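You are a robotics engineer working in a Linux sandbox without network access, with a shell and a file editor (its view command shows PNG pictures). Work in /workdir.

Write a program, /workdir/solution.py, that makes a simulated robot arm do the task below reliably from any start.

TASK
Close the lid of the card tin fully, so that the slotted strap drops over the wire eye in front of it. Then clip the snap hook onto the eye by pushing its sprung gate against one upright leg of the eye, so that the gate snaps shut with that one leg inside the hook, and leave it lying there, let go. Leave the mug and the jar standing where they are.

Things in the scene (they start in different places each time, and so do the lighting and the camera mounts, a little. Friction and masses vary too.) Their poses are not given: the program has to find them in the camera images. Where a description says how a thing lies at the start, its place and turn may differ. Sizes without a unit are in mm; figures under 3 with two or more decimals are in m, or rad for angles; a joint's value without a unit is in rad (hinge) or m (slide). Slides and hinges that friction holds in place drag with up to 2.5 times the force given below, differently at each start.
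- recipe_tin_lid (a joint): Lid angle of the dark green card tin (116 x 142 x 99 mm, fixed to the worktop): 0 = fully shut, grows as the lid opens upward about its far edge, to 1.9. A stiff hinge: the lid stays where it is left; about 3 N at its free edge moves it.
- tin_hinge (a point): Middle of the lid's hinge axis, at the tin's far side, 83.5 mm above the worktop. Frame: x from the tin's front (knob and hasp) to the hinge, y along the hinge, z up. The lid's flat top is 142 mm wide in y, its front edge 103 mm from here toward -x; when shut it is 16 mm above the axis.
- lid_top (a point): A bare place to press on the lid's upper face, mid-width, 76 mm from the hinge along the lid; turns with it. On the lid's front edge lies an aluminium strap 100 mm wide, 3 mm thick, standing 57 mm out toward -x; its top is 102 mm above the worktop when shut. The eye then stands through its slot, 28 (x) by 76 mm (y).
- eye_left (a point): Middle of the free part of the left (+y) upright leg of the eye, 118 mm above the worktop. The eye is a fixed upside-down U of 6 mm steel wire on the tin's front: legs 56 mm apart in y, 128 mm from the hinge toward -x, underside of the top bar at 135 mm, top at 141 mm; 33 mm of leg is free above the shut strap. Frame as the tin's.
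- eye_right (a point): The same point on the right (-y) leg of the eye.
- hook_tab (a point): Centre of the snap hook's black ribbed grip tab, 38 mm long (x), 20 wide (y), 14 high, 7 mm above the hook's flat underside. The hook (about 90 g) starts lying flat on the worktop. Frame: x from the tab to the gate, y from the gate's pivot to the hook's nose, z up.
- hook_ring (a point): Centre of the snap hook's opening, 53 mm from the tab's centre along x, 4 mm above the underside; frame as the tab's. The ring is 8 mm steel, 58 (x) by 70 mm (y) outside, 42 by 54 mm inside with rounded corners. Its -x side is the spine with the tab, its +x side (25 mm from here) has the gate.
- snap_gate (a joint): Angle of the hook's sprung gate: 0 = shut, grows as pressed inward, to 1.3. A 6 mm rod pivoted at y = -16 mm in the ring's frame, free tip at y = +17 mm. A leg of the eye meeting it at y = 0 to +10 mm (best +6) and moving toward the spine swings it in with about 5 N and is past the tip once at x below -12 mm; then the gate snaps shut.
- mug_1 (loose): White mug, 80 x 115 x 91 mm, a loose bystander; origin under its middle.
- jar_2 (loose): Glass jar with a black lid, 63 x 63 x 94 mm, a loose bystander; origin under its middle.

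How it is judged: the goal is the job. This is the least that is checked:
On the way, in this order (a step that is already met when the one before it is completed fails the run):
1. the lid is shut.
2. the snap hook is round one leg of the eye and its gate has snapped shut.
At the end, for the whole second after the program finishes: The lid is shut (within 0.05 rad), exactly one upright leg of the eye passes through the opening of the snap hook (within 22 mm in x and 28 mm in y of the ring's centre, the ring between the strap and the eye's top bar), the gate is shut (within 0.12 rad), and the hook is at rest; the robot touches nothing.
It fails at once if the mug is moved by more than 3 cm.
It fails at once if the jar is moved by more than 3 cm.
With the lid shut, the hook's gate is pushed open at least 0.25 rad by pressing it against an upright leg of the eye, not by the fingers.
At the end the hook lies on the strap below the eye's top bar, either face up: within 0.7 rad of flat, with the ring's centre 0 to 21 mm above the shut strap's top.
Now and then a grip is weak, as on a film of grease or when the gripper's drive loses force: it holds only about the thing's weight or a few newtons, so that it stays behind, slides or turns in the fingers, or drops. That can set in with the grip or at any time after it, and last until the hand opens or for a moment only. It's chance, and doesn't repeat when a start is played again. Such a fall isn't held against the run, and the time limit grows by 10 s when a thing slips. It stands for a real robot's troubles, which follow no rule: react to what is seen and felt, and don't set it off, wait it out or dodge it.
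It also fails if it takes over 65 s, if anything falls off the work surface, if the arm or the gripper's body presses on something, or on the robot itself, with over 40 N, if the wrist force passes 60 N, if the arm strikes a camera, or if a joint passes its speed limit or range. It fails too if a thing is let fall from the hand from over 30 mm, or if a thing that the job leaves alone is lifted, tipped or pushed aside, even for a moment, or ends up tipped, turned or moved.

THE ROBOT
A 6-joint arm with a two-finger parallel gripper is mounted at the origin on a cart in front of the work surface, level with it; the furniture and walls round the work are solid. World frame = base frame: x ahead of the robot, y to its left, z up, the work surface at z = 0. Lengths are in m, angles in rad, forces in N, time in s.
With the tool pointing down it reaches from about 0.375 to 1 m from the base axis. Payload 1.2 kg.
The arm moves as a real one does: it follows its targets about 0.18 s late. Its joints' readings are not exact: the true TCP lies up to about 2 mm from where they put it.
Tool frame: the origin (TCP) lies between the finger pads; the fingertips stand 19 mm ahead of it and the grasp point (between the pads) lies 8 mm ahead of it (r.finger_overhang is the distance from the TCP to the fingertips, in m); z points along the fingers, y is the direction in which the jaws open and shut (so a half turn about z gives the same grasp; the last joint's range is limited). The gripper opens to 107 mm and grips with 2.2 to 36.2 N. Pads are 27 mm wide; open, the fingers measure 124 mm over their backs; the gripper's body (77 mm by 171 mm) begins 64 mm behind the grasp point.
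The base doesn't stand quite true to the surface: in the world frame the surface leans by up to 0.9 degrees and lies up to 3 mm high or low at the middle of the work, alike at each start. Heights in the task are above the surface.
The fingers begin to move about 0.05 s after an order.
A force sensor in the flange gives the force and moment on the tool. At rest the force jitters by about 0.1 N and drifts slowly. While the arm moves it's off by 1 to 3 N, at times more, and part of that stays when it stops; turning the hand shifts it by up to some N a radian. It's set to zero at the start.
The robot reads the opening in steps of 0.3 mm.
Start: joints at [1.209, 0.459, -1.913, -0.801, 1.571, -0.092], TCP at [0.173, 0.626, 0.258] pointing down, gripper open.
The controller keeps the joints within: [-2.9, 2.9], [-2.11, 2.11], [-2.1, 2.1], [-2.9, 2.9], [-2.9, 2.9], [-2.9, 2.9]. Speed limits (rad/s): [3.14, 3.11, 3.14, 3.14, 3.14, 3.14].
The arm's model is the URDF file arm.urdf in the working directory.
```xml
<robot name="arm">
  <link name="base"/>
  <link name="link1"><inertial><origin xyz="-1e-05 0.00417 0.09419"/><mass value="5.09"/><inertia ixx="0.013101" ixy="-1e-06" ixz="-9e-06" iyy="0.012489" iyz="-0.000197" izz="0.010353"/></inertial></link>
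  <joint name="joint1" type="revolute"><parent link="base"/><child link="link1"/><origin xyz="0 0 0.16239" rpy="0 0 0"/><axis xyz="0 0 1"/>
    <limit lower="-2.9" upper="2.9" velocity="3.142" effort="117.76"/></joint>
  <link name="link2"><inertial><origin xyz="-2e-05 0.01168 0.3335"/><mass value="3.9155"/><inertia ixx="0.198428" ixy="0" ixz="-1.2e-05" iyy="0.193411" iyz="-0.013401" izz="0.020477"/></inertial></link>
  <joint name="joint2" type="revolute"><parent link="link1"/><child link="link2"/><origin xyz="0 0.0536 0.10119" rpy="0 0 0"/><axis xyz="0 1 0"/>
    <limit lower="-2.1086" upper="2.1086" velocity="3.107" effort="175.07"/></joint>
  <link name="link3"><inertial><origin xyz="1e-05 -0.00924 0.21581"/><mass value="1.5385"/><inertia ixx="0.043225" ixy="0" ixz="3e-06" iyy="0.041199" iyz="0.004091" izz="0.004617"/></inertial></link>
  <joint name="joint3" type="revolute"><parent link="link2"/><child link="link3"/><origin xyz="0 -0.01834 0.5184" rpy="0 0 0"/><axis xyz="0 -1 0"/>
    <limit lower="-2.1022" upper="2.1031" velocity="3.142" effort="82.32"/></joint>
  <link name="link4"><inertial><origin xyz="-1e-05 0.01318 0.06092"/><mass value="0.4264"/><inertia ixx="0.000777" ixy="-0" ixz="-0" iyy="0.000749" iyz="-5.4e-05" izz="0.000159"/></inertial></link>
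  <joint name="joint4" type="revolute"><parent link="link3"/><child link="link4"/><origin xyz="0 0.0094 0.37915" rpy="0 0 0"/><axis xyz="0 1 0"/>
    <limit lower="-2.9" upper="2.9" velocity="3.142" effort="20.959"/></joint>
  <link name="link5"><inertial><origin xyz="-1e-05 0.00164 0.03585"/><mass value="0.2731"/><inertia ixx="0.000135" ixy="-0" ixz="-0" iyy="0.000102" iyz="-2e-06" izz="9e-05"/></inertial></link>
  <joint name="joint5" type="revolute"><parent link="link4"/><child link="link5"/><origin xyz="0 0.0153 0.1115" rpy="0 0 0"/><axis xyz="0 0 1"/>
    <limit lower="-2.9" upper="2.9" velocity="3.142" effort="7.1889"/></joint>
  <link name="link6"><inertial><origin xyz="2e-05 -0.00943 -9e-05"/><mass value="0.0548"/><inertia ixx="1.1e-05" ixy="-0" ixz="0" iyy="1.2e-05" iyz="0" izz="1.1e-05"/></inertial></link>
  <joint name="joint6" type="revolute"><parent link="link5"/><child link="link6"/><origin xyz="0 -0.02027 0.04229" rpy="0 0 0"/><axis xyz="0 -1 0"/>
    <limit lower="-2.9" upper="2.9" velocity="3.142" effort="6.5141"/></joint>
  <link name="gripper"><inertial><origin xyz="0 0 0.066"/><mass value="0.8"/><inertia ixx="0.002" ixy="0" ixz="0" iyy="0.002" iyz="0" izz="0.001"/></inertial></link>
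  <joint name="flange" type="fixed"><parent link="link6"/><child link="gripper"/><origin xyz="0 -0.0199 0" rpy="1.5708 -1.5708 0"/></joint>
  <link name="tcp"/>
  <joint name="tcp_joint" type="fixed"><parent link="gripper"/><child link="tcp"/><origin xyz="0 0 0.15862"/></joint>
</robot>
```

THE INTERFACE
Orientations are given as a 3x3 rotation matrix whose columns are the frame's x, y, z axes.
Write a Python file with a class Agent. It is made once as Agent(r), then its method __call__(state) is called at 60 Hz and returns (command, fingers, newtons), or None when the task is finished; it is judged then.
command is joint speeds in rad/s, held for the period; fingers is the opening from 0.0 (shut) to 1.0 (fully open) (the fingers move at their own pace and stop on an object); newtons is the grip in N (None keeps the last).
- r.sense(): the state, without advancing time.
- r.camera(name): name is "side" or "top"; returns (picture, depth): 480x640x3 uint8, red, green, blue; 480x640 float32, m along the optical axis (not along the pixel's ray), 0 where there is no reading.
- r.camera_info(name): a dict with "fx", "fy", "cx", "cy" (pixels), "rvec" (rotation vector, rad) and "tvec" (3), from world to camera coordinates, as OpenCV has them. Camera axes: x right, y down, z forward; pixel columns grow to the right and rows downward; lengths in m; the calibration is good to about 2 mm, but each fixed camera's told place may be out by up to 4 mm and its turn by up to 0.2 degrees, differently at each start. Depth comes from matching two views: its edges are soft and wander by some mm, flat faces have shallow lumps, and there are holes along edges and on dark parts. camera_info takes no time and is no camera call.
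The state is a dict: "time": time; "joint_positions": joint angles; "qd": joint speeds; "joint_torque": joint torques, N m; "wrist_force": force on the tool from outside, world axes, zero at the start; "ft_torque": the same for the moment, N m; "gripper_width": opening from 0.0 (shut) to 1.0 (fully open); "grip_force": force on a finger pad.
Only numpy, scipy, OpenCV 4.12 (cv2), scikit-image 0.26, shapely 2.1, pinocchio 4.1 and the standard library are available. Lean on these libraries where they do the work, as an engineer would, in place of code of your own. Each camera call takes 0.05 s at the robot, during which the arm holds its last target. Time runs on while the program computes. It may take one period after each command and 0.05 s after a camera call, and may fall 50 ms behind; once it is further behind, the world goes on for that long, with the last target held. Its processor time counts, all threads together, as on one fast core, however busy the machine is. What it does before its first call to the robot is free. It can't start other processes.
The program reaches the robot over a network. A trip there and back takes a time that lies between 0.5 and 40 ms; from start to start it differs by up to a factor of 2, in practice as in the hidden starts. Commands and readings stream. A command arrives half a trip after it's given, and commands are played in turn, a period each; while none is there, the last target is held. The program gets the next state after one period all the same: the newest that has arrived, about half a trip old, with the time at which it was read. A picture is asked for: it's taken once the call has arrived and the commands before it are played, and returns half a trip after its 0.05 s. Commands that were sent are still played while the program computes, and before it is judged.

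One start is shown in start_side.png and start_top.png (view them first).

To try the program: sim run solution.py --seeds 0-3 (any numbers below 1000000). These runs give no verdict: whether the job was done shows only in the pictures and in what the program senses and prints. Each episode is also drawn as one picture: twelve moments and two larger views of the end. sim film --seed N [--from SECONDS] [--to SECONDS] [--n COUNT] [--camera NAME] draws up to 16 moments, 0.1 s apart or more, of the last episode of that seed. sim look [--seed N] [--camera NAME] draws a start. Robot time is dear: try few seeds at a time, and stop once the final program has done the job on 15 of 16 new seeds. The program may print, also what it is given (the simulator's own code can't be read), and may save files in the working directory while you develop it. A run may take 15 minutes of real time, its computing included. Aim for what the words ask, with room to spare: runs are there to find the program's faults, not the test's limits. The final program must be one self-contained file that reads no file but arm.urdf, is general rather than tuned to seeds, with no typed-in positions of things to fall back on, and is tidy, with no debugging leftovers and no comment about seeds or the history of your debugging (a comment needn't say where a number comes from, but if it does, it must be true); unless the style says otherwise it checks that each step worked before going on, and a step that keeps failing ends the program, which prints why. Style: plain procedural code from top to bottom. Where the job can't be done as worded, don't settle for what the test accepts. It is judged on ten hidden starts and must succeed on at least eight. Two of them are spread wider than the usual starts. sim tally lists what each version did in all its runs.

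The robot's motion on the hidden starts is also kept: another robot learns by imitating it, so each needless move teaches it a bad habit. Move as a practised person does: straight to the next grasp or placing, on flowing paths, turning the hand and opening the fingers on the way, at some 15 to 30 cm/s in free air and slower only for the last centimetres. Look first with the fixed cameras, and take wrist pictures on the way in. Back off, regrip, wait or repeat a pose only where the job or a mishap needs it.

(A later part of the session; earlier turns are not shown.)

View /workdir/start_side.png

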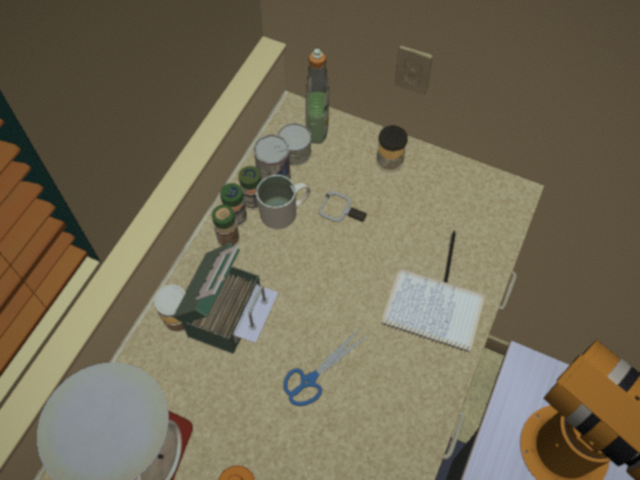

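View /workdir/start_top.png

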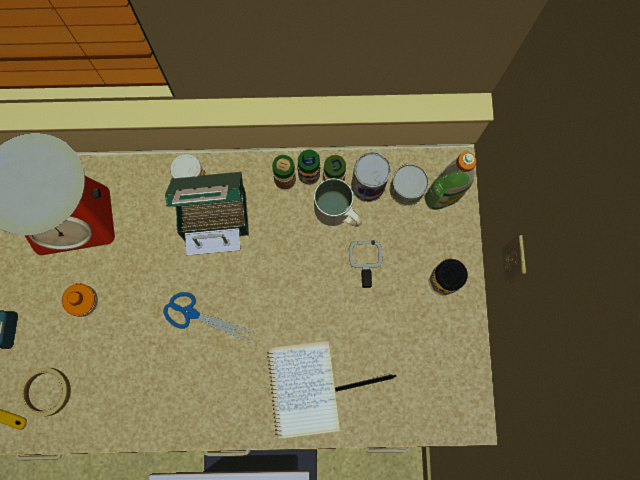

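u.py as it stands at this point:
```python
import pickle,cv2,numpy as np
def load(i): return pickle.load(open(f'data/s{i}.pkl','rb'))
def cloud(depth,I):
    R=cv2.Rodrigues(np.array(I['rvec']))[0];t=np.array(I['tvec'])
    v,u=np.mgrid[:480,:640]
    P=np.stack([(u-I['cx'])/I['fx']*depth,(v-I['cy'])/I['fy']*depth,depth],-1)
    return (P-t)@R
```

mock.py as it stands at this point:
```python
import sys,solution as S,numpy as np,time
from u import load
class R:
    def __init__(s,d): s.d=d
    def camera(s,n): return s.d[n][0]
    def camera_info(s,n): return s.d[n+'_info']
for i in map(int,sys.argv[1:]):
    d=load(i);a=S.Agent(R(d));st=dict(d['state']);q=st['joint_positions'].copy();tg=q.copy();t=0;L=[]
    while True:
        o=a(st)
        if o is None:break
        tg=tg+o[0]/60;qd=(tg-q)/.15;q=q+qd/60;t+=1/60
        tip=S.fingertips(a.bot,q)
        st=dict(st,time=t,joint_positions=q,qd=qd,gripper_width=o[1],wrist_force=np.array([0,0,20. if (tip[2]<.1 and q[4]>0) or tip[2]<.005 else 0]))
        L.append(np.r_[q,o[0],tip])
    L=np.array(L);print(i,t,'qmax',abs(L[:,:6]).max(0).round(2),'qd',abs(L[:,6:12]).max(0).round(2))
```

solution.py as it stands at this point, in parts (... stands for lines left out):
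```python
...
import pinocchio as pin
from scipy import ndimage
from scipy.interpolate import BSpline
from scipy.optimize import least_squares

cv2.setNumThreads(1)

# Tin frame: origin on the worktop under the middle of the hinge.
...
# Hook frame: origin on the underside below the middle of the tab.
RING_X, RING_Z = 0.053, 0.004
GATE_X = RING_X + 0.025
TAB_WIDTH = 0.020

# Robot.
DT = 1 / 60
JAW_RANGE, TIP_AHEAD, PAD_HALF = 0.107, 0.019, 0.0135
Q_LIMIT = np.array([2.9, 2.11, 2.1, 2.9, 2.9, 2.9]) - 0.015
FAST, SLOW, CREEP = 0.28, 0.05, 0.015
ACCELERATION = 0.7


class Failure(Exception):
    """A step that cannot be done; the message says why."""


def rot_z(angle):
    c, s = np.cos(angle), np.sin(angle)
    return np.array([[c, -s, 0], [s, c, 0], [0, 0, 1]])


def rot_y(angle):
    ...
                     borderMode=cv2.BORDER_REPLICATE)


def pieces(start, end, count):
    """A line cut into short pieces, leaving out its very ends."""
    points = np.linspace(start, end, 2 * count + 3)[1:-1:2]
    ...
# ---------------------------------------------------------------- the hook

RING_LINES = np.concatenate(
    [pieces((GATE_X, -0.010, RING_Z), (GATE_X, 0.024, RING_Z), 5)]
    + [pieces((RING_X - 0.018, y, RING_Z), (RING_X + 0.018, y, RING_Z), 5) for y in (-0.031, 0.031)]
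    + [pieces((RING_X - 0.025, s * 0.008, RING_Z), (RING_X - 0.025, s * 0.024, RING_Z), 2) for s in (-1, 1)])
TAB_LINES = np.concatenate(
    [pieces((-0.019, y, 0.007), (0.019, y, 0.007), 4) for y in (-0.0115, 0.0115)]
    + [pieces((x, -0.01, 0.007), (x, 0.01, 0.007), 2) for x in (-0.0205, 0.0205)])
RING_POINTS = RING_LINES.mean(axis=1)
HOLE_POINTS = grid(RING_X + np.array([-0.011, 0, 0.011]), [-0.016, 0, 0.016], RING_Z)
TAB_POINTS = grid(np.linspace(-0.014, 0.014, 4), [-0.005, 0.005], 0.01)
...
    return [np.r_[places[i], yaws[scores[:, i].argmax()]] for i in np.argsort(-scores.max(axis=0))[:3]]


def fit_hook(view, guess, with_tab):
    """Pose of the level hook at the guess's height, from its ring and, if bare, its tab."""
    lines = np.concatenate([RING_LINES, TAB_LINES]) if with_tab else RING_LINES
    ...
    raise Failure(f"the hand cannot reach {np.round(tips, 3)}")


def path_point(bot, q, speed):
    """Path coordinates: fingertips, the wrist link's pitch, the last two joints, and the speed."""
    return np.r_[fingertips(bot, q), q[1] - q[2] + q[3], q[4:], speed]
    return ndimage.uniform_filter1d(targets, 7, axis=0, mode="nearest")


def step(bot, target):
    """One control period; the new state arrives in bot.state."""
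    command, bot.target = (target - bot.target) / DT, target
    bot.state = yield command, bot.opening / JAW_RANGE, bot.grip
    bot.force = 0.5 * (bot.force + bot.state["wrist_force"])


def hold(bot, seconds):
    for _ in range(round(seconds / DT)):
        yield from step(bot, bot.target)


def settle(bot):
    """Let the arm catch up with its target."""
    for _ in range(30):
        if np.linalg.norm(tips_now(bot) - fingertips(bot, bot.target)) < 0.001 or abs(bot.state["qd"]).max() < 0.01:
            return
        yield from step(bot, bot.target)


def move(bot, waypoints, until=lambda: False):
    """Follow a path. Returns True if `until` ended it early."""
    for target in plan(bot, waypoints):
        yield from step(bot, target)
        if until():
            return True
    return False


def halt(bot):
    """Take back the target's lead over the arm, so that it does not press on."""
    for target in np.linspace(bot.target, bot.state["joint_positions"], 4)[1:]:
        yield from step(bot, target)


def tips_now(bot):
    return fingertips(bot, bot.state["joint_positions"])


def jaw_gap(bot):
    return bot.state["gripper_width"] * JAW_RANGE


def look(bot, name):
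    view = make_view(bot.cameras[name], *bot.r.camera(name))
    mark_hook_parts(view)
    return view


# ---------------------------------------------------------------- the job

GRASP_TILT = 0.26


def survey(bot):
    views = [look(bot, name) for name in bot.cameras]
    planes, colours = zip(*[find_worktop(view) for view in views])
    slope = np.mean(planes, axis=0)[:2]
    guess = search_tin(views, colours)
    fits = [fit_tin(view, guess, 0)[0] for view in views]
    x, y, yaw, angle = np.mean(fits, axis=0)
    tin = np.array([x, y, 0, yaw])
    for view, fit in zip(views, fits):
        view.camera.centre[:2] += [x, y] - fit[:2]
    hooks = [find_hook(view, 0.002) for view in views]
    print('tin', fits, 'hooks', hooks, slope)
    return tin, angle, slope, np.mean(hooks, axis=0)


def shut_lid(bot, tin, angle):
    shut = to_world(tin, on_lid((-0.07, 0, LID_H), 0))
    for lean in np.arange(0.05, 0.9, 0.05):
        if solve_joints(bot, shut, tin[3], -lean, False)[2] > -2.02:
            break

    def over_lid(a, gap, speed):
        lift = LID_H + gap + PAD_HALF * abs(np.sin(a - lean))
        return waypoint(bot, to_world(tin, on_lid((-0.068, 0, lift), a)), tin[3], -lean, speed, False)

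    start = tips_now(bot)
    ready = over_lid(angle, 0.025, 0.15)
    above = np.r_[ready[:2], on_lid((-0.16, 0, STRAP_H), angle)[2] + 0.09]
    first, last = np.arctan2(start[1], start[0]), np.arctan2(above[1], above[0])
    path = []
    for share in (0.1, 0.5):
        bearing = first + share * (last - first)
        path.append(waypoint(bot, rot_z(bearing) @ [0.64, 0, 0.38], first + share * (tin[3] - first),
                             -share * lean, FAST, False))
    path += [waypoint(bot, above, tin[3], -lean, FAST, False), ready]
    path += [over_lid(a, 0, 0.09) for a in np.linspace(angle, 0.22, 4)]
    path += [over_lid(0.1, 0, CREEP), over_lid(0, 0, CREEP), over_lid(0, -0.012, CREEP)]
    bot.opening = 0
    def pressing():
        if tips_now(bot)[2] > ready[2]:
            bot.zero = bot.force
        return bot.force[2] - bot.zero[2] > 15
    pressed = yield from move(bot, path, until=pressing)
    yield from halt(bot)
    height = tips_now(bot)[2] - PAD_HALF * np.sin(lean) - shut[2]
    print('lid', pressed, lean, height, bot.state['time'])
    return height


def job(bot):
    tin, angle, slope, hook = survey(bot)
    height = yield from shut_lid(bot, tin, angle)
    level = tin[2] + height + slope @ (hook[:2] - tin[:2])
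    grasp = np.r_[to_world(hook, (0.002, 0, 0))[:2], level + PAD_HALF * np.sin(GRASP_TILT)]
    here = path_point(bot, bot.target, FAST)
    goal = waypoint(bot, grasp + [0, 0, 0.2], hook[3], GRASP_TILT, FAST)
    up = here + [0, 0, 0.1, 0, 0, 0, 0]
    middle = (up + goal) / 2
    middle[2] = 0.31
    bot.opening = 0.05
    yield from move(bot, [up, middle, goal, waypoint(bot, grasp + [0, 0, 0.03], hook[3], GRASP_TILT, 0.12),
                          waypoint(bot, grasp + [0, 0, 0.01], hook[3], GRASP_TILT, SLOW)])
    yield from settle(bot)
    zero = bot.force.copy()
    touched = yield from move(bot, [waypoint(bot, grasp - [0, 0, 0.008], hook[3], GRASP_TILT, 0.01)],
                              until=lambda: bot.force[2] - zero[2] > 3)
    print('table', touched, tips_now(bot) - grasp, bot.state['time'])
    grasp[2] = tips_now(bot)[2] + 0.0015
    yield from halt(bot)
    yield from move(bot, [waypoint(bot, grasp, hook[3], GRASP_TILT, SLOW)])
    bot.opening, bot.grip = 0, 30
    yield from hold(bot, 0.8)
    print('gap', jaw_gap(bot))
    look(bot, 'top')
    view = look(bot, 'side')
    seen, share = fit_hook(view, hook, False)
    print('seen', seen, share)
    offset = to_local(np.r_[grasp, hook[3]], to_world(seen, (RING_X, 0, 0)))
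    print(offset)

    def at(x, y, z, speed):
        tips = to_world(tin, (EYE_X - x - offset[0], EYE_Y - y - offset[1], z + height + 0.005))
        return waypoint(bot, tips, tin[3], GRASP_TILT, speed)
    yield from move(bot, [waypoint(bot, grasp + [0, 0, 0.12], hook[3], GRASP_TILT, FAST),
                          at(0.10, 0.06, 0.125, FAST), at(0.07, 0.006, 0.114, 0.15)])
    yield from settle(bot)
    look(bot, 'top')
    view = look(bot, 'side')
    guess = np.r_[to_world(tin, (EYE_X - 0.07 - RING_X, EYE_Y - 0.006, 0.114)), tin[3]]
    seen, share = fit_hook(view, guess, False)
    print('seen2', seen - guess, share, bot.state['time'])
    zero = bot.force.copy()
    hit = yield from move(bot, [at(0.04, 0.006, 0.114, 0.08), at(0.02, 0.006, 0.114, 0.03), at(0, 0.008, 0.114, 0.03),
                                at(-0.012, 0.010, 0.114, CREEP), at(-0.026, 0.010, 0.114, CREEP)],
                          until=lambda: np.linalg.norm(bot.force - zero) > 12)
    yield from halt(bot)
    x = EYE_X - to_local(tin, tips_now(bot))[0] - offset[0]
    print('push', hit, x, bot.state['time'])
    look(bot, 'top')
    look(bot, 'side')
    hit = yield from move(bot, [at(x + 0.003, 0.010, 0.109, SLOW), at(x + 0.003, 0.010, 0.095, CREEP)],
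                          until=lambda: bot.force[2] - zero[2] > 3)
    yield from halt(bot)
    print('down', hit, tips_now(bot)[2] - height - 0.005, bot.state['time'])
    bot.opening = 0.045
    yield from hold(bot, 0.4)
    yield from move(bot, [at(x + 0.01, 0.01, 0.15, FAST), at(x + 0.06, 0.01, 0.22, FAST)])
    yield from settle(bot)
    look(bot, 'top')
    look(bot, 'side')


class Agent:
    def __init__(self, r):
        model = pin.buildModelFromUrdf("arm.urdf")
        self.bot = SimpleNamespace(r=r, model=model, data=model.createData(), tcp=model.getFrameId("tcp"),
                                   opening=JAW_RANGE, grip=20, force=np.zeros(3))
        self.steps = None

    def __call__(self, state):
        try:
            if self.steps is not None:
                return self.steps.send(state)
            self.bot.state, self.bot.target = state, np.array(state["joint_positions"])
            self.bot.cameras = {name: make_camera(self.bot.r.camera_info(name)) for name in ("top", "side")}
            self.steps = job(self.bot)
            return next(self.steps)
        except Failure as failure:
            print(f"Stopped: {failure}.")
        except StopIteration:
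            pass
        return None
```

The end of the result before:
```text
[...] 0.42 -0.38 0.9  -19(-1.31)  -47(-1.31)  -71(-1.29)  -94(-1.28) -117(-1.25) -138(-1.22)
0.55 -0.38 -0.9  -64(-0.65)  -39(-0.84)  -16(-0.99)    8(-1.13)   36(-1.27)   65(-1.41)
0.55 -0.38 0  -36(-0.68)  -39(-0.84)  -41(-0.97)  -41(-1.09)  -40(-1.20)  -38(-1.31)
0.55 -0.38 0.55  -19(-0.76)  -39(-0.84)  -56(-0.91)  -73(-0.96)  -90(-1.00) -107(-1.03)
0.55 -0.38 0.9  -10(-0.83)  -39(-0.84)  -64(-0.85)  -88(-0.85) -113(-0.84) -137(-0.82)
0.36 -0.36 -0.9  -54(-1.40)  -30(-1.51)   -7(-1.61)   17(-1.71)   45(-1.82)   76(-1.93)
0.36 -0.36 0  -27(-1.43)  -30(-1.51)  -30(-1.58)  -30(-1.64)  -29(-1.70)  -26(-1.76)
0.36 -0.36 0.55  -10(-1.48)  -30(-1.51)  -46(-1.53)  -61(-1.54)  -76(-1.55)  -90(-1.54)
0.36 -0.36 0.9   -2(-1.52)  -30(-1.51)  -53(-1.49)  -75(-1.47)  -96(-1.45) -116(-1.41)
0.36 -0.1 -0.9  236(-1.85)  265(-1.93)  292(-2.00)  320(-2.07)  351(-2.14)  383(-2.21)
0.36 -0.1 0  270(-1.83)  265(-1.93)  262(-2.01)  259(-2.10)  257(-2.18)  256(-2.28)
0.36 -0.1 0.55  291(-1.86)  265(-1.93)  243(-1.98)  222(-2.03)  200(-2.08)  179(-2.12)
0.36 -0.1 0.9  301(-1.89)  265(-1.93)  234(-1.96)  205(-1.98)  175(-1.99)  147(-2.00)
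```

```bash
cd /workdir; python3 - <<'E'
s=open('p1.py').read()
s=s.replace('''TAB_WIDTH = 0.020
''','''TAB_WIDTH = 0.020
GATE_AIM = 0.006                        # where the leg should meet the gate, toward the nose
''')
s=s.replace('''FAST, SLOW, CREEP = 0.28, 0.05, 0.015
ACCELERATION = 0.7
''','''FAST, SLOW, CREEP = 0.28, 0.04, 0.012   # m/s
ACCELERATION = 0.7

# The job.
STAND_OFF = 0.07                        # from the ring's centre to the leg before the push
CLIP_Z = EYE_Z - RING_Z + 0.001         # the hook's underside during the push
ATTEMPTS = 4
''')
s=s.replace('''message says why."""

''','''message says why."""


class Mishap(Exception):
    """The hook slipped or missed; it has to be picked up afresh."""

''',1)
s=s.replace('''def pieces(start''','''def in_sight(view, points):
    """Which points have nothing in front of them."""
    nearest = cv2.erode(np.where(view.depth > 0, view.depth, np.float32(9)), np.ones((3, 3), np.uint8))
    measured = sample(nearest, project(view, points[None]).round())[0]
    return measured > (points - view.camera.centre) @ view.camera.R[2] - 0.045


def pieces(start''')
a=s.index('def fit_hook')
s=s[:a]+'''def fit_hook(view, guess, lines, reaches):
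    """Pose of the level hook at the guess's height, and the share of its unhidden lines that is there.

    The share is None if too much of the hook is hidden to tell.
    """
    lines = lines[in_sight(view, to_world(guess, lines.mean(axis=1)))]
    if len(lines) < 5:
        return guess, None

    def model(p):
        return to_world(np.insert(p, 2, guess[2]), lines)

    is_rod = lines[:, 0, 2] == RING_Z
    p, share = fit_lines(view, model, is_rod, guess[[0, 1, 3]], np.array([0.002, 0.002, 0.01]), reaches)
    return np.insert(p, 2, guess[2]), share


def nose_side(view, hook):
    """+1 if the nose lies to the left as seen from the tab, -1 if turned over. The pivot is dark."""
    ends = to_world(hook, [[(GATE_X, -0.016, 0.006), (GATE_X, 0.016, 0.006)]])
    right, left = sample(view.log, project(view, ends))[0].sum(axis=1)
    return 1 if right < left else -1


def find_hook(views, level, allowed=lambda hook: True):
    """The pose and nose side of the hook lying at a level, or None."""
    found = []
    for view in views:
        for guess in search_hook(view, level):
            hook, share = fit_hook(view, guess, HOOK_LINES, (4, 2))
            if share is not None and share > 0.6 and allowed(hook):
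                found.append((share, hook, nose_side(view, hook)))
                break
    if not found:
        return None
    _, best, side = max(found, key=lambda item: item[0])
    agreeing = [hook for _, hook, _ in found if np.linalg.norm(hook[:2] - best[:2]) < 0.012]
    return best + np.mean([wrap(hook - best) for hook in agreeing], axis=0), side
'''
s=s.replace('''RING_POINTS =''','''HOOK_LINES = np.concatenate([RING_LINES, TAB_LINES])
RING_POINTS =''')
s=s.replace("[pieces((GATE_X, -0.010, RING_Z), (GATE_X, 0.024, RING_Z), 5)]","[pieces((GATE_X, -0.024, RING_Z), (GATE_X, 0.024, RING_Z), 6)]")
open('p1.py','w').write(s)

s=open('p2.py').read()
head=s[:s.index('def step(bot')]
tail=s[s.index('class Agent'):]
head=head.replace('''def path_point(''','''HAND_POINTS = np.vstack([grid([-0.022, 0.022], np.linspace(-0.086, 0.086, 7), -0.056),    # body
                         grid([-0.055], [-0.02, 0.02], -0.056),                           # its camera
                         grid([-0.022, 0.022], [-0.086, 0.086], -0.155)])
WRIST_POINTS = np.array([(0.027 * np.cos(a), y, 0.027 * np.sin(a))                        # joint 4's housing
                         for a in np.linspace(0, 2 * np.pi, 12, endpoint=False) for y in (-0.09, -0.03, 0.03)])


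def clearance(bot, q, obstacles):
    """Least distance of the hand's body and the wrist from things that stand up to the given points."""
    hand, wrist = tool_pose(bot, q), bot.data.oMi[4]
    points = np.vstack([HAND_POINTS @ hand.rotation.T + hand.translation,
                        WRIST_POINTS @ wrist.rotation.T + wrist.translation])
    above = np.maximum(points[:, 2:] - obstacles[:, 2], 0)
    return np.sqrt((cdist(points[:, :2], obstacles[:, :2], "sqeuclidean") + above ** 2).min(initial=1))


def path_point(''')
mid='''def step(bot, target):
    """One control period; the new state arrives in bot.state."""
    command, bot.target = (target - bot.target) / DT, target
    bot.state = yield command, bot.opening / JAW_RANGE, bot.grip
    bot.force = 0.5 * (bot.force + bot.state["wrist_force"])
    bot.force_trend = 0.94 * bot.force_trend + 0.06 * bot.force


def tips_now(bot):
    return fingertips(bot, bot.state["joint_positions"])


def jaw_gap(bot):
    return bot.state["gripper_width"] * JAW_RANGE


def has_tab(bot):
    return abs(jaw_gap(bot) - TAB_WIDTH) < 0.004


def bumped(bot):
    """A sudden force. The sensor's offset changes with the pose, but only slowly."""
    return np.linalg.norm(bot.force - bot.force_trend) > 12


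def hold(bot, seconds, until=lambda: False):
    """Keep the target. Returns True if `until` ended the wait early."""
    for _ in range(round(seconds / DT)):
        if until():
            return True
        yield from step(bot, bot.target)
    return False


def settle(bot):
    """Let the arm catch up with its target."""
    yield from hold(bot, 0.4, lambda: np.linalg.norm(tips_now(bot) - fingertips(bot, bot.target)) < 0.0015)


def halt(bot):
    """Take back the target's lead over the arm, so that it does not press on."""
    goal = np.array(bot.state["joint_positions"])
    count = 2 + int(abs(goal - bot.target).max() / (1.5 * DT))
    for target in np.linspace(bot.target, goal, count + 1)[1:]:
        yield from step(bot, target)


def move(bot, waypoints, until=None, opening=None):
    """Follow a path, setting the jaws' opening on the way. Returns True if `until` ended it early.

    Without `until` the path is meant to be free, and a bump ends the program.
    """
    targets = plan(bot, waypoints)
    for i, target in enumerate(targets):
        if opening is not None and i == len(targets) // 3:
            bot.opening = opening
        yield from step(bot, target)
        if until is None and bumped(bot):
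            yield from halt(bot)
            raise Failure(f"the hand bumped into something at {np.round(tips_now(bot), 3)}")
        if until is not None and until():
            return True
    return False


def look(bot, name):
    view = make_view(bot.cameras[name], *bot.r.camera(name))
    mark_hook_parts(view)
    return view


# ---------------------------------------------------------------- the steps

def survey(bot):
    """Find the tin, its lid angle, the worktop's slope, the hook, and whatever else stands about."""
    views = [look(bot, name) for name in bot.cameras]
    planes, colours = zip(*[find_worktop(view) for view in views])
    guess = search_tin(views, colours)
    fits, shares = zip(*[fit_tin(view, guess, 0) for view in views])
    if max(shares) < 0.6:
        raise Failure("the tin was not recognised")
    good = [fit for fit, share in zip(fits, shares) if share >= 0.6]
    x, y, yaw, angle = np.mean(good, axis=0)
    # The cameras' told places are a few mm out. Shift them so that both see the tin at the same place.
    for view, fit, share in zip(views, fits, shares):
        if share >= 0.6:
            view.camera.centre[:2] += [x, y] - fit[:2]
    tin = np.array([x, y, 0, yaw])
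    scene = SimpleNamespace(tin=tin, lid_angle=angle, slope=np.mean(planes, axis=0)[:2])

    found = find_hook(views, 0)
    if found is not None:
        found = find_hook(views, worktop_level(scene, found[0]))
    if found is None:
        raise Failure("the hook was not found")
    scene.hook, scene.side = found

    for view in views:
        view.depth = cv2.medianBlur(view.depth, 5)
    points = np.vstack([cloud(view, 4).reshape(-1, 3) for view in views])
    points = points[(points[:, 0] > 0.22) & (points[:, 2] > 0.04) & (points[:, 2] < 0.5)]
    local = to_local(tin, points)
    of_tin = (abs(local[:, 0] + 0.07) < 0.11) & (abs(local[:, 1]) < 0.1)
    shut_tin = np.vstack([grid(np.linspace(-0.103, 0, 9), np.linspace(-0.071, 0.071, 11), STRAP_TOP),
                          grid(np.linspace(-0.16, -0.11, 5), np.linspace(-0.05, 0.05, 9), STRAP_TOP),
                          grid([EYE_X], np.linspace(-EYE_Y, EYE_Y, 5), 0.141)])
    scene.obstacles = np.vstack([points[~of_tin], to_world(tin, shut_tin)])
    debug('survey', tin, angle, shares, scene.hook, scene.side, scene.slope)
    return scene


def worktop_level(scene, place):
    return scene.tin[2] + scene.slope @ (place[:2] - scene.tin[:2])


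def shut_lid(bot, scene):
    """Come in from above, and swing the lid down with the closed fingertips until it stops."""
    tin, angle = scene.tin, scene.lid_angle
    shut = to_world(tin, on_lid((-0.082, 0, LID_H), 0))
    lean = 0.2
    while solve_joints(bot, shut, tin[3], -lean, folded=False)[2] < -2.02 and lean < 0.9:
        lean += 0.05

    def over_lid(a, gap, speed):
        along = np.interp(a, [0, 0.4], [-0.082, -0.068])
        tips = on_lid((along, 0, LID_H + gap + PAD_HALF * abs(np.sin(a - lean))), a)
        return waypoint(bot, to_world(tin, tips), tin[3], -lean, speed, folded=False)

    start, ready = tips_now(bot), over_lid(angle, 0.022, 0.12)
    above = np.r_[ready[:2], on_lid((-0.16, 0, STRAP_H), angle)[2] + 0.09]
    first, last = np.arctan2(start[1], start[0]), np.arctan2(above[1], above[0])
    # The cameras see little of the way in, where tall things stand: swing over it high up.
    path = [waypoint(bot, rot_z(first + share * (last - first)) @ [np.hypot(*start[:2]), 0, 0.38],
                     first + share * (tin[3] - first), -share * lean, FAST, folded=False) for share in (0.1, 0.5)]
    path += [waypoint(bot, above, tin[3], -lean, FAST, folded=False), ready]
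    path += [over_lid(a, 0, 0.09) for a in np.linspace(angle, min(0.2, angle / 2), 4)]
    path += [over_lid(0.07, 0, 0.018), over_lid(0, 0, CREEP), over_lid(0, -0.014, CREEP)]
    zero = bot.force

    def stopped():
        nonlocal zero
        if tips_now(bot)[2] > ready[2]:
            zero = bot.force_trend
            return bumped(bot)
        return np.linalg.norm(bot.force - zero) > 30 or bot.force[2] - zero[2] > 16

    pressed = yield from move(bot, path, until=stopped, opening=0)
    yield from halt(bot)
    height = tips_now(bot)[2] - PAD_HALF * np.sin(lean) - shut[2]
    debug('lid', pressed, lean, height, bot.state['time'])
    if not pressed:
        raise Failure("the fingers did not meet the lid")
    if height > 0.009:
        raise Failure(f"the hand was stopped {1000 * height:.0f} mm above the shut lid's level")
    # The touch tells the heights better than the cameras do.
    scene.tin[2] += height
    scene.hook[2] += height
    for camera in bot.cameras.values():
        camera.centre[2] += height


def hold_point(tilt):
    """Where the fingertips take the tab, in the hook's frame, with their lower corner clear of the ground."""
    return np.array([0.002, 0, 0.002 + PAD_HALF * abs(np.sin(tilt))])


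def at_eye(scene, x, y, z):
    """The hook's pose that has the leg at (x, y toward the nose) from the ring's centre, at a height."""
    place = (EYE_X - x - RING_X, scene.side * (EYE_Y - y), z)
    return np.r_[to_world(scene.tin, place), scene.tin[3]]


def carried(bot, grasp, hook, speed):
    """The waypoint that brings the held hook to a pose."""
    return waypoint(bot, to_world(hook, grasp.point), hook[3], grasp.tilt, speed, grasp.folded)


def held_pose(bot, grasp):
    """Where the hook is now if it has not moved in the fingers."""
    jaws = tool_pose(bot, bot.state["joint_positions"]).rotation[:, 1] * (1 if grasp.folded else -1)
    yaw = np.arctan2(-jaws[0], jaws[1])
    return np.r_[tips_now(bot) - rot_z(yaw) @ grasp.point, yaw]


def choose_grasp(bot, scene):
    """A tilt of the fingers that keeps the arm in range and clear of walls and bystanders.

    Tilted forward, the hand lets the side camera see the ring. The push needs the folded wrist;
    the stretched one is the last resort for a hook that lies close to a wall.
    """
    obstacles = scene.obstacles[np.linalg.norm(scene.obstacles[:, :2] - scene.hook[:2], axis=1) < 0.33]
    choices = [(tilt, True) for tilt in (0.26, 0.13, 0.4, 0, -0.12, 0.52)]
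    choices += [(tilt, False) for tilt in (0, -0.15, -0.3, -0.45, -0.6, -0.75)]
    best = None
    for tilt, folded in choices:
        grasp = SimpleNamespace(tilt=tilt, folded=folded, point=hold_point(tilt), seen=False)
        poses = [scene.hook, at_eye(scene, STAND_OFF, GATE_AIM, CLIP_Z) if folded else pulled_out(scene)]
        joints = [solve_joints(bot, to_world(pose, grasp.point), pose[3], tilt, folded) for pose in poses]
        if (np.abs(joints) < Q_LIMIT - 0.04).all():
            grasp.room = clearance(bot, joints[0], obstacles)
            if grasp.room > 0.012:
                return grasp
            if best is None or grasp.room > best.room:
                best = grasp
    if best is None or best.room < 0.004:
        raise Failure("there is no room to take the hook where it lies")
    return best


def pulled_out(scene):
    """The hook's pose a hand's breadth nearer to the tin."""
    toward = scene.tin[:2] - scene.hook[:2]
    return scene.hook + np.r_[0.09 * toward / np.linalg.norm(toward), 0, 0]


def pick_up(bot, scene, grasp, by_feel):
    """Go to the hook and close on its tab. `by_feel` is for a hook that may lie on top of something."""
    hook = scene.hook

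    def over_tab(height, speed):
        return carried(bot, grasp, hook + [0, 0, height, 0], speed)

    here = path_point(bot, bot.target, FAST)
    if grasp.folded != (bot.target[4] < 0):
        # While the wrist turns over the hand lies on its side, so that is done well above everything.
        rise, arrive = here + [0, 0, 0.1, 0, 0, 0, 0], over_tab(0.2, FAST)
        path = [rise, np.r_[(rise[:2] + arrive[:2]) / 2, 0.31, (rise[3:] + arrive[3:]) / 2], arrive]
    else:
        path = [np.r_[here[:2], 0.2, here[3:]]] if here[2] < 0.15 else []
        path += [over_tab(scene.tin[2] + 0.18 - hook[2], FAST)]
    if by_feel:
        path += [over_tab(0.04, 0.1), over_tab(0.018, 0.02), over_tab(-0.008, CREEP)]
    else:
        path += [over_tab(0.04, 0.18), over_tab(0.008, 0.03), over_tab(0, 0.015)]

    def touching():
        return tips_now(bot)[2] < hook[2] + 0.03 and bot.force[2] - bot.force_trend[2] > 3

    if (yield from move(bot, path, until=lambda: touching() or bumped(bot), opening=0.05)):
        yield from halt(bot)
        level = held_pose(bot, grasp)[2] + 0.002
        debug('touch', level - hook[2])
        if level > hook[2] + 0.025:
            raise Failure(f"the hand bumped into something at {np.round(tips_now(bot), 3)}")
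        hook[2] = level
        yield from move(bot, [over_tab(0, SLOW)], until=lambda: False)
    else:
        yield from hold(bot, 0.08)
    bot.opening, bot.grip = 0, 30
    yield from hold(bot, 0.7, lambda: bot.state["grip_force"] > 20 and jaw_gap(bot) < TAB_WIDTH + 0.002)
    yield from hold(bot, 0.05)
    if not has_tab(bot):
        raise Mishap("the fingers did not close on the tab")


def sight_ring(bot, grasp):
    """Compare the ring in the side picture with where the arm has it, and correct the grasp for that.

    The same camera placed the eye, so its own error drops out.
    """
    expected = held_pose(bot, grasp)
    seen, share = fit_hook(look(bot, "side"), expected, RING_LINES, (3, 2) if grasp.seen else (5, 3, 2))
    shift = to_local(expected, to_world(seen, (RING_X + 0.01, 0, 0))) - (RING_X + 0.01, 0, 0)
    debug('sight', share, shift, seen[3] - expected[3], bot.state['time'])
    if share is None:
        return True
    if share < 0.5 or np.linalg.norm(shift) > (0.006 if grasp.seen else 0.013):
        return False
    grasp.point, grasp.seen = grasp.point - shift, True
    return True


def carry(bot, scene, grasp):
    """Lift the hook and bring it round the tin's corner to stand off in front of the leg."""
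    goal = at_eye(scene, STAND_OFF, GATE_AIM, CLIP_Z)
    start = held_pose(bot, grasp)
    (x, y, z), (goal_x, goal_y, _) = to_local(scene.tin, [start[:3], goal[:3]])

    def via(place, yaw, speed):
        return carried(bot, grasp, np.r_[to_world(scene.tin, place), yaw], speed)

    if abs(y) > 0.12:
        path = [via((x, y, CLIP_Z + 0.015), start[3], FAST),
                via((goal_x, goal_y + 0.08 * np.sign(y), CLIP_Z + 0.005), goal[3], FAST)]
    elif z > STRAP_TOP / 2:
        path = [via((x, y, CLIP_Z), start[3], SLOW), via((goal_x, y, CLIP_Z), start[3], 0.1)]
    else:
        x = min(x, goal_x)      # out from under the strap before rising
        path = [via((x, y, z + 0.03), start[3], 0.15), via((x, y, CLIP_Z), goal[3], FAST)]
    if (yield from move(bot, path + [carried(bot, grasp, goal, 0.2)], lambda: bumped(bot) or not has_tab(bot))):
        yield from halt(bot)
        raise Mishap("the hook caught on something" if has_tab(bot) else "the hook slipped from the fingers")


def leg_depth(bot, scene, grasp):
    """The leg's x from the ring's centre."""
    return EYE_X - RING_X - to_local(scene.tin, held_pose(bot, grasp)[:3])[0]


def push_gate(bot, scene, grasp, aim):
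    """Push the gate against the leg. Returns True if it was felt to give way and snap shut."""
    zero, peak, snapped = bot.force_trend, 0, False

    def done():
        nonlocal peak, snapped
        load, depth = np.linalg.norm((bot.force - zero)[:2]), leg_depth(bot, scene, grasp)
        if depth < 0.028:
            peak = max(peak, load)
        snapped |= depth < 0.008 and peak > 1.6 and load < 0.4 * peak
        return (snapped and depth < -0.012) or np.linalg.norm(bot.force - zero) > 12 or jaw_gap(bot) < 0.012

    stages = [(0.045, 0, 0.08), (0.028, 0, SLOW), (0, 0.002, 0.03), (-0.012, 0.004, 0.015), (-0.027, 0.004, CREEP)]
    yield from move(bot, [carried(bot, grasp, at_eye(scene, x, aim + y, CLIP_Z), speed)
                          for x, y, speed in stages], until=done)
    yield from halt(bot)
    debug('push', snapped, peak, leg_depth(bot, scene, grasp), bot.state['time'])
    if jaw_gap(bot) < 0.012:
        raise Mishap("the hook slipped from the fingers at the eye")
    return snapped and leg_depth(bot, scene, grasp) < -0.01


def back_off(bot, scene, grasp, aim):
    """Draw the hook back from the leg. Returns False if the leg holds it: it is clipped on after all."""
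    ahead = rot_z(scene.tin[3])[:, 0]

    def held_back():
        return (bot.force - bot.force_free) @ ahead > 6

    path = [carried(bot, grasp, at_eye(scene, x, aim, CLIP_Z), 0.05) for x in (STAND_OFF - 0.02, STAND_OFF)]
    if (yield from move(bot, path, until=held_back)):
        yield from halt(bot)
        yield from move(bot, [carried(bot, grasp, at_eye(scene, -0.012, aim, CLIP_Z), SLOW)], lambda: bumped(bot))
        return False
    if not has_tab(bot):
        raise Mishap("the hook slipped from the fingers at the eye")
    return True


def clip(bot, scene, grasp):
    """Check the hook in front of the leg and push it on. A push that is blocked is aimed afresh, once."""
    aim = GATE_AIM
    for _ in range(2):
        yield from settle(bot)
        if not sight_ring(bot, grasp):
            raise Mishap("the hook has turned in the fingers")
        bot.force_free = bot.force_trend
        if (yield from push_gate(bot, scene, grasp, aim)):
            return
        on_nose = leg_depth(bot, scene, grasp) > 0.02
        if not (yield from back_off(bot, scene, grasp, aim)):
            return
        aim += -0.004 if on_nose else 0.004
    raise Mishap("the gate did not let the leg in")


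def lower(bot, grasp, path):
    """Follow a path down until the hook is borne, and open the fingers."""
    yield from move(bot, path, until=lambda: bot.force[2] - bot.force_trend[2] > 2.5)
    yield from halt(bot)
    yield from let_go(bot)


def let_go(bot):
    bot.opening = 0.042
    yield from hold(bot, 0.5, lambda: jaw_gap(bot) > 0.032)


def lay_on_strap(bot, scene, grasp):
    """Lower the clipped hook onto the strap and let go. Returns where it should now lie."""
    hook = held_pose(bot, grasp)
    hook[2] = scene.tin[2] + STRAP_TOP
    yield from lower(bot, grasp, [carried(bot, grasp, hook + [0, 0, z, 0], speed)
                                  for z, speed in ((0.005, 0.03), (0.002, 0.009), (-0.008, 0.009))])
    debug('laid', held_pose(bot, grasp)[2] - hook[2], bot.state['time'])
    return hook


def put_back(bot, scene, grasp):
    """Lay a hook that may hang askew in the fingers flat on the free place where it first lay.

    The hand comes down on an arc about the gate's place, so that a hanging hook swings level on it.
    """
    home, here = scene.home.copy(), held_pose(bot, grasp)
    x, y, _ = to_local(scene.tin, here[:3])
    clear_x = min(x, EYE_X - STAND_OFF - RING_X)
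    high = scene.tin[2] + CLIP_Z + 0.01
    path = [carried(bot, grasp, np.r_[to_world(scene.tin, (clear_x, side, CLIP_Z + 0.01)), here[3]], 0.2)
            for side in (y, np.clip(to_local(scene.tin, home[:3])[1], -0.2, 0.2))] if abs(y) < 0.15 else []

    def on_arc(angle, speed):
        return carried(bot, grasp, np.r_[to_world(home, 0.076 * np.array([1 - np.cos(angle), 0, np.sin(angle)])),
                                         home[3]], speed)

    path += [carried(bot, grasp, np.r_[to_world(home, (0.06, 0, 0))[:2], high, home[3]], 0.2)]
    path += [on_arc(angle, speed) for angle, speed in ((1.35, 0.08), (1, 0.08), (0.65, 0.08), (0.3, 0.06), (0, 0.02))]

    def on_the_way():
        if tips_now(bot)[2] < home[2] + 0.1:
            bot.grip = 8        # loose enough for the tab to swivel between the pads
        return jaw_gap(bot) < 0.006 or np.linalg.norm(bot.force - bot.force_trend) > 18

    if (yield from move(bot, path, until=on_the_way)):
        yield from halt(bot)
    else:
        yield from settle(bot)


def pull_out(bot, scene, grasp):
    """Move the hook away from a wall, just above the worktop."""
    goal = pulled_out(scene)
    goal[2] += worktop_level(scene, goal) - worktop_level(scene, scene.hook)
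    yield from lower(bot, grasp, [carried(bot, grasp, pose + [0, 0, z, 0], speed) for pose, z, speed in
                                  ((scene.hook, 0.015, 0.15), (goal, 0.015, 0.15), (goal, 0, 0.02))])
    scene.home = goal


def withdraw(bot, grasp):
    """Rise off the hook and lean back toward the base, out of the cameras' way."""
    here = held_pose(bot, grasp)
    top = np.r_[here[:2] * max(0.9, min(1, 0.38 / np.hypot(*here[:2]))), max(here[2] + 0.07, 0.17), here[3]]
    yield from move(bot, [carried(bot, grasp, here + [0, 0, 0.04, 0], 0.2), carried(bot, grasp, top, FAST)],
                    until=lambda: bumped(bot))
    yield from settle(bot)


def is_clipped(scene, hook):
    """Whether a hook at this pose lies on the strap with one leg inside, deep enough to be past the gate."""
    legs = to_local(hook, to_world(scene.tin, [(EYE_X, y, 0) for y in (-EYE_Y, EYE_Y)])) - (RING_X, 0, 0)
    inside = (legs[:, 0] > -0.023) & (legs[:, 0] < -0.005) & (abs(legs[:, 1]) < 0.027)
    return hook[2] > scene.tin[2] + STRAP_TOP / 2 and inside.sum() == 1


def locate_hook(bot, scene, grasp):
    """Find the hook on the tin or on the worktop, swinging the arm aside if it hides it."""
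    def on_tin(hook):
        x, y, _ = to_local(scene.tin, to_world(hook, (0.04, 0, 0)))
        return -0.17 < x < 0.01 and abs(y) < 0.08

    for bearing in (None, 0.45, -0.55):
        if bearing is not None:
            yield from move(bot, [waypoint(bot, rot_z(bearing) @ [0.42, 0, 0.22], bearing, 0.13, FAST)]
                            if grasp.folded else
                            [waypoint(bot, rot_z(bearing) @ [0.55, 0, 0.3], bearing, -0.4, FAST, folded=False)])
            yield from settle(bot)
        views = [look(bot, name) for name in bot.cameras]
        found = (find_hook(views, scene.tin[2] + STRAP_TOP, on_tin)
                 or find_hook(views, worktop_level(scene, scene.hook)))
        debug('locate', bearing, found, bot.state['time'])
        if found is not None:
            scene.hook, scene.side = found
            return
    raise Failure("the hook is nowhere to be seen")


def job(bot):
    scene = survey(bot)
    yield from shut_lid(bot, scene)
    scene.home = scene.hook.copy()
    for attempt in range(ATTEMPTS):
        grasp, laid = choose_grasp(bot, scene), None
        debug('grasp', grasp)
        try:
            yield from pick_up(bot, scene, grasp, by_feel=attempt > 0)
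            if grasp.folded:
                sight_ring(bot, grasp)
                yield from carry(bot, scene, grasp)
                yield from clip(bot, scene, grasp)
                laid = yield from lay_on_strap(bot, scene, grasp)
            else:
                yield from pull_out(bot, scene, grasp)
        except Mishap as mishap:
            print(f"Attempt {attempt + 1}: {mishap}.")
            if jaw_gap(bot) > 0.006 and held_pose(bot, grasp)[2] > scene.hook[2] + 0.008:
                yield from put_back(bot, scene, grasp)
            yield from let_go(bot)
        yield from withdraw(bot, grasp)

        if laid is not None:
            seen, share = fit_hook(look(bot, "side"), laid, HOOK_LINES, (3, 2))
            debug('final', share, to_local(laid, seen[:3]), seen[3] - laid[3], bot.state['time'])
            if share is not None and share > 0.4 and is_clipped(scene, seen):
                break
        yield from locate_hook(bot, scene, grasp)
        if is_clipped(scene, scene.hook):
            break
    else:
        raise Failure(f"the hook is not on the eye after {ATTEMPTS} attempts")
    print("Done: the lid is shut and the hook lies clipped to the eye.")


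'''
tail=tail.replace("force=np.zeros(3))","force=np.zeros(3), force_trend=np.zeros(3))")
open('p2.py','w').write(head+mid+tail)
s=open('p1.py').read().replace("from scipy.optimize import least_squares\n","from scipy.optimize import least_squares\nfrom scipy.spatial.distance import cdist\n");open('p1.py','w').write(s)
E
cat > run.sh <<'E'
#!/bin/bash
cat p1.py p2.py | grep -v '^ *debug(' > solution.py; cat p1.py p2.py dbg.py $2 tail.py > dev.py
[ -z "$1" ] && exit
sim run dev.py --seeds $1 > log.txt; cat log.txt
awk '/^seed/{s=$2; sub(":","",s)} /^ +t[0-9]+$/{print "mv data/"$1".pkl data/r"s".pkl"}' log.txt | sh
E
cat > dbg.py <<'E'

np.set_printoptions(suppress=True,precision=4,linewidth=250)
def debug(*a): print(*[round(float(x),4) if isinstance(x,(float,np.floating)) else x for x in a])
E
./run.sh
cat > mock.py <<'E'
# kinematic check of the planned paths against walls / tin for random layouts
import sys,numpy as np,time,types
exec(open('p1.py').read()+open('p2.py').read()+open('dbg.py').read())
from u import load
class R:
    def __init__(s,d): s.d=d
    def camera(s,n): return s.d[n][0]
    def camera_info(s,n): return s.d[n+'_info']
debug=lambda *a:None
rng=np.random.default_rng(0)
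wall=np.vstack([grid(np.arange(.22,.9,.01),[-.533],.5),grid([.875],np.arange(-.53,.5,.01),.5),grid([.81],np.arange(-.53,.5,.01),.16),[[.70,-.42,.25],[.68,-.44,.25]],
   [[.7+.105*np.cos(a),.345+.105*np.sin(a),.21] for a in np.arange(0,6.3,.1)]])
d=load(0)
sight_ring=lambda *a:True
for i in range(int(sys.argv[1])):
    bot=Agent(R(d)).bot;bot.state=dict(d['state']);bot.target=bot.state['joint_positions'].copy();bot.cameras={}
    tin=np.array([rng.uniform(.59,.78),rng.uniform(-.13,.17),0,rng.uniform(-.55,.55)])
    while 1:
        hook=np.array([rng.uniform(.37,.61),rng.uniform(-.38,-.07),0,rng.uniform(-.9,.9)])
        l=to_local(tin,to_world(hook,[(0,0,0),(.053,0,0)]))
        if (np.hypot(np.maximum(abs(l[:,0]+.08)-.08,0),np.maximum(abs(l[:,1])-.07,0))>.075).all():break
    shut=to_world(tin,np.vstack([grid(np.linspace(-0.16, 0, 12), np.linspace(-0.06, 0.06, 11), STRAP_TOP),grid([EYE_X], np.linspace(-EYE_Y, EYE_Y, 5), 0.141)]))
    sc=SimpleNamespace(tin=tin,hook=hook,side=1,lid_angle=rng.uniform(.35,1.15),slope=np.zeros(2),obstacles=np.vstack([wall,shut]))
    Q=[];out={}
    def run(name,g,obs):
        Q.clear()
        try:
            o=next(g)
            while 1:
                q=bot.target;tip=fingertips(bot,q);Q.append(q)
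                o=g.send(dict(bot.state,joint_positions=q,gripper_width=max(o[1],.02/.107),grip_force=30,wrist_force=np.array([0,0,40. if name=='lid' and tip[2]<.1035+.0135*.2 else 0])))
        except StopIteration: pass
        bot.force=bot.force_trend=np.zeros(3)
        out[name]=(round(len(Q)/60,1),int(1e3*min(clearance(bot,q,obs) for q in Q[::4])),float(abs(np.diff(Q,axis=0)).max().round(3)*60))
    try:
        run('lid',shut_lid(bot,sc),wall);sc.tin[2]=sc.hook[2]=0
        g=choose_grasp(bot,sc);out['g']=(g.tilt,g.folded)
        run('pick',pick_up(bot,sc,g,False),sc.obstacles)
        if not g.folded:
            run('pull',pull_out(bot,sc,g),sc.obstacles);run('wd',withdraw(bot,g),sc.obstacles);sc.hook=sc.home;g=choose_grasp(bot,sc);out['g2']=(g.tilt,g.folded)
            run('pick2',pick_up(bot,sc,g,False),sc.obstacles)
        run('carry',carry(bot,sc,g),sc.obstacles)
        run('push',push_gate(bot,sc,g,.006),sc.obstacles)
        run('wd2',withdraw(bot,g),sc.obstacles)
        bad=any(len(v)==3 and v[1]<10 for v in out.values()) or 'g2' in out
        if bad or i<3: print(i,tin.round(2),round(sc.lid_angle,2),hook.round(2),{k:v[:2] for k,v in out.items()})
    except Failure as f: print(i,'FAIL',f,tin.round(2),hook.round(2),list(out),out.get('g'))
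E
OMP_NUM_THREADS=1 python3 mock.py 100
```

```text
0 [ 0.71 -0.05  0.   -0.5 ] 0.84 [ 0.37 -0.13  0.    0.74] {'lid': (5.4, 77), 'g': (0.26, True), 'pick': (3.8, 50), 'carry': (1.9, 109), 'push': (3.4, 61), 'wd2': (0.9, 61)}
1 FAIL the way to [ 0.541 -0.265  0.172] is out of the arm's reach [0.73 0.03 0.   0.48] [ 0.57 -0.38  0.    0.64] ['lid', 'g', 'pick', 'pull'] (0, False)
2 [ 0.73 -0.08  0.    0.4 ] 0.37 [ 0.5  -0.29  0.   -0.14] {'lid': (5.0, 76), 'g': (0.26, True), 'pick': (3.7, 51), 'carry': (1.5, 44), 'push': (3.4, 61), 'wd2': (0.9, 61)}
4 [0.72 0.07 0.   0.21] 0.77 [ 0.46 -0.34  0.    0.4 ] {'lid': (5.0, 88), 'g': (-0.6, False), 'pick': (3.4, 50), 'pull': (1.2, 101), 'wd': (1.2, 117), 'g2': (0.26, True), 'pick2': (3.6, 56), 'carry': (1.9, 56), 'push': (3.4, 61), 'wd2': (0.9, 61)}
8 FAIL the way to [ 0.384 -0.256  0.005] is out of the arm's reach [ 0.68  0.11  0.   -0.3 ] [ 0.38 -0.25  0.   -0.54] ['lid', 'g'] (0.26, True)
10 [ 0.71  0.15  0.   -0.07] 0.85 [ 0.6  -0.23  0.   -0.13] {'lid': (4.9, 4), 'g': (0.26, True), 'pick': (3.8, 7), 'carry': (2.4, 55), 'push': (3.4, 52), 'wd2': (0.9, 52)}
11 [ 0.78  0.15  0.   -0.04] 0.98 [ 0.55 -0.23  0.    0.05] {'lid': (5.2, 1), 'g': (0.26, True), 'pick': (3.8, 4), 'carry': (2.3, 73), 'push': (3.4, 0), 'wd2': (0.9, 1)}
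12 FAIL the way to [ 0.596 -0.344  0.004] is out of the arm's reach [0.67 0.09 0.   0.23] [ 0.59 -0.34  0.    0.41] ['lid', 'g'] (-0.12, True)
13 [ 0.77 -0.13  0.    0.4 ] 1.09 [ 0.49 -0.31  0.    0.54] {'lid': (6.0, 5), 'g': (0.13, True), 'pick': (3.8, 13), 'carry': (1.4, 13), 'push': (3.4, 56), 'wd2': (0.9, 56)}
14 FAIL the way to [ 0.545 -0.249  0.172] is out of the arm's reach [ 0.64  0.03  0.   -0.06] [ 0.59 -0.37  0.    0.42] ['lid', 'g', 'pick', 'pull'] (0, False)
25 FAIL the way to [ 0.373 -0.139  0.004] is out of the arm's reach [0.63 0.03 0.   0.03] [ 0.37 -0.14  0.    0.86] ['lid', 'g'] (0.13, True)
26 FAIL the way to [ 0.557 -0.242  0.172] is out of the arm's reach [ 0.65 -0.07  0.    0.19] [ 0.6  -0.36  0.   -0.  ] ['lid', 'g', 'pick', 'pull'] (0, False)
27 FAIL the way to [ 0.51  -0.239  0.174] is out of the arm's reach [ 0.62 -0.01  0.   -0.48] [ 0.54 -0.35  0.   -0.19] ['lid', 'g', 'pick', 'pull'] (-0.15, False)
30 FAIL the way to [ 0.394 -0.202  0.005] is out of the arm's reach [0.68 0.02 0.   0.32] [ 0.39 -0.2   0.   -0.54] ['lid', 'g'] (0.26, True)
31 [ 0.68  0.17  0.   -0.35] 1.0 [ 0.6  -0.13  0.   -0.03] {'lid': (5.0, 7), 'g': (0.26, True), 'pick': (3.8, 9), 'carry': (2.4, 75), 'push': (3.4, 21), 'wd2': (0.9, 21)}
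32 FAIL the way to [ 0.388 -0.122  0.005] is out of the arm's reach [0.7  0.07 0.   0.46] [ 0.39 -0.12  0.   -0.21] ['lid', 'g'] (0.26, True)
35 FAIL the way to [ 0.372 -0.148  0.005] is out of the arm's reach [ 0.69 -0.1   0.   -0.1 ] [ 0.37 -0.15  0.    0.63] ['lid', 'g'] (0.26, True)
40 [ 0.75  0.04  0.   -0.02] 0.61 [ 0.59 -0.35  0.    0.35] {'lid': (4.9, 79), 'g': (0, False), 'pick': (3.3, 44), 'pull': (1.2, 44), 'wd': (1.2, 81), 'g2': (0.4, True), 'pick2': (3.9, 17), 'carry': (2.1, 17), 'push': (3.4, 67), 'wd2': (0.9, 67)}
42 FAIL the way to [ 0.479 -0.26   0.176] is out of the arm's reach [ 0.59 -0.08  0.    0.42] [ 0.5  -0.38  0.    0.38] ['lid', 'g', 'pick', 'pull'] (-0.3, False)
46 [ 0.6  -0.12  0.    0.09] 1.11 [ 0.47 -0.37  0.   -0.55] {'lid': (6.0, 155), 'g': (-0.3, False), 'pick': (2.8, 53), 'pull': (1.2, 28), 'wd': (1.2, 27), 'g2': (0, True), 'pick2': (3.7, 15), 'carry': (1.7, 14), 'push': (3.4, 51), 'wd2': (0.8, 51)}
53 FAIL the way to [ 0.516 -0.211  0.176] is out of the arm's reach [ 0.64 -0.06  0.    0.21] [ 0.54 -0.32  0.    0.85] ['lid', 'g', 'pick', 'pull'] (-0.3, False)
61 FAIL the way to [ 0.536 -0.239  0.172] is out of the arm's reach [ 0.7   0.17  0.   -0.08] [ 0.57 -0.35  0.    0.68] ['lid', 'g', 'pick', 'pull'] (0, False)
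72 FAIL the way to [ 0.373 -0.156  0.005] is out of the arm's reach [ 0.65  0.14  0.   -0.26] [ 0.37 -0.16  0.    0.32] ['lid', 'g'] (0.26, True)
75 FAIL the way to [ 0.453 -0.226  0.178] is out of the arm's reach [0.62 0.09 0.   0.19] [ 0.47 -0.34  0.    0.29] ['lid', 'g', 'pick', 'pull'] (-0.45, False)
77 FAIL the way to [0.362 0.016 0.125] is out of the arm's reach [ 0.59 -0.07  0.   -0.28] [ 0.55 -0.22  0.   -0.06] ['lid', 'g', 'pick', 'pull', 'wd', 'g2', 'pick2'] (-0.75, False)
80 [ 0.67  0.16  0.   -0.47] 0.64 [ 0.56 -0.23  0.   -0.67] {'lid': (4.5, 2), 'g': (0.26, True), 'pick': (3.9, 6), 'carry': (2.8, 73), 'push': (3.4, 17), 'wd2': (0.9, 17)}
91 [ 0.78  0.12  0.   -0.41] 0.97 [ 0.57 -0.3   0.   -0.45] {'lid': (5.2, 11), 'g': (0.26, True), 'pick': (3.9, 16), 'carry': (2.7, 6), 'push': (3.4, 0), 'wd2': (0.9, 2)}
92 [ 0.73  0.12  0.   -0.4 ] 0.94 [ 0.55 -0.23  0.   -0.31] {'lid': (5.1, 4), 'g': (0.26, True), 'pick': (3.8, 4), 'carry': (2.5, 49), 'push': (3.4, 1), 'wd2': (0.9, 9)}
93 FAIL the way to [ 0.551 -0.246  0.172] is out of the arm's reach [ 0.75 -0.03  0.   -0.38] [ 0.57 -0.35  0.    0.74] ['lid', 'g', 'pick', 'pull'] (0, False)
94 FAIL the way to [ 0.377 -0.046  0.126] is out of the arm's reach [ 0.63 -0.04  0.    0.11] [ 0.42 -0.19  0.   -0.87] ['lid', 'g', 'pick', 'pull', 'wd', 'g2', 'pick2'] (-0.75, False)
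```

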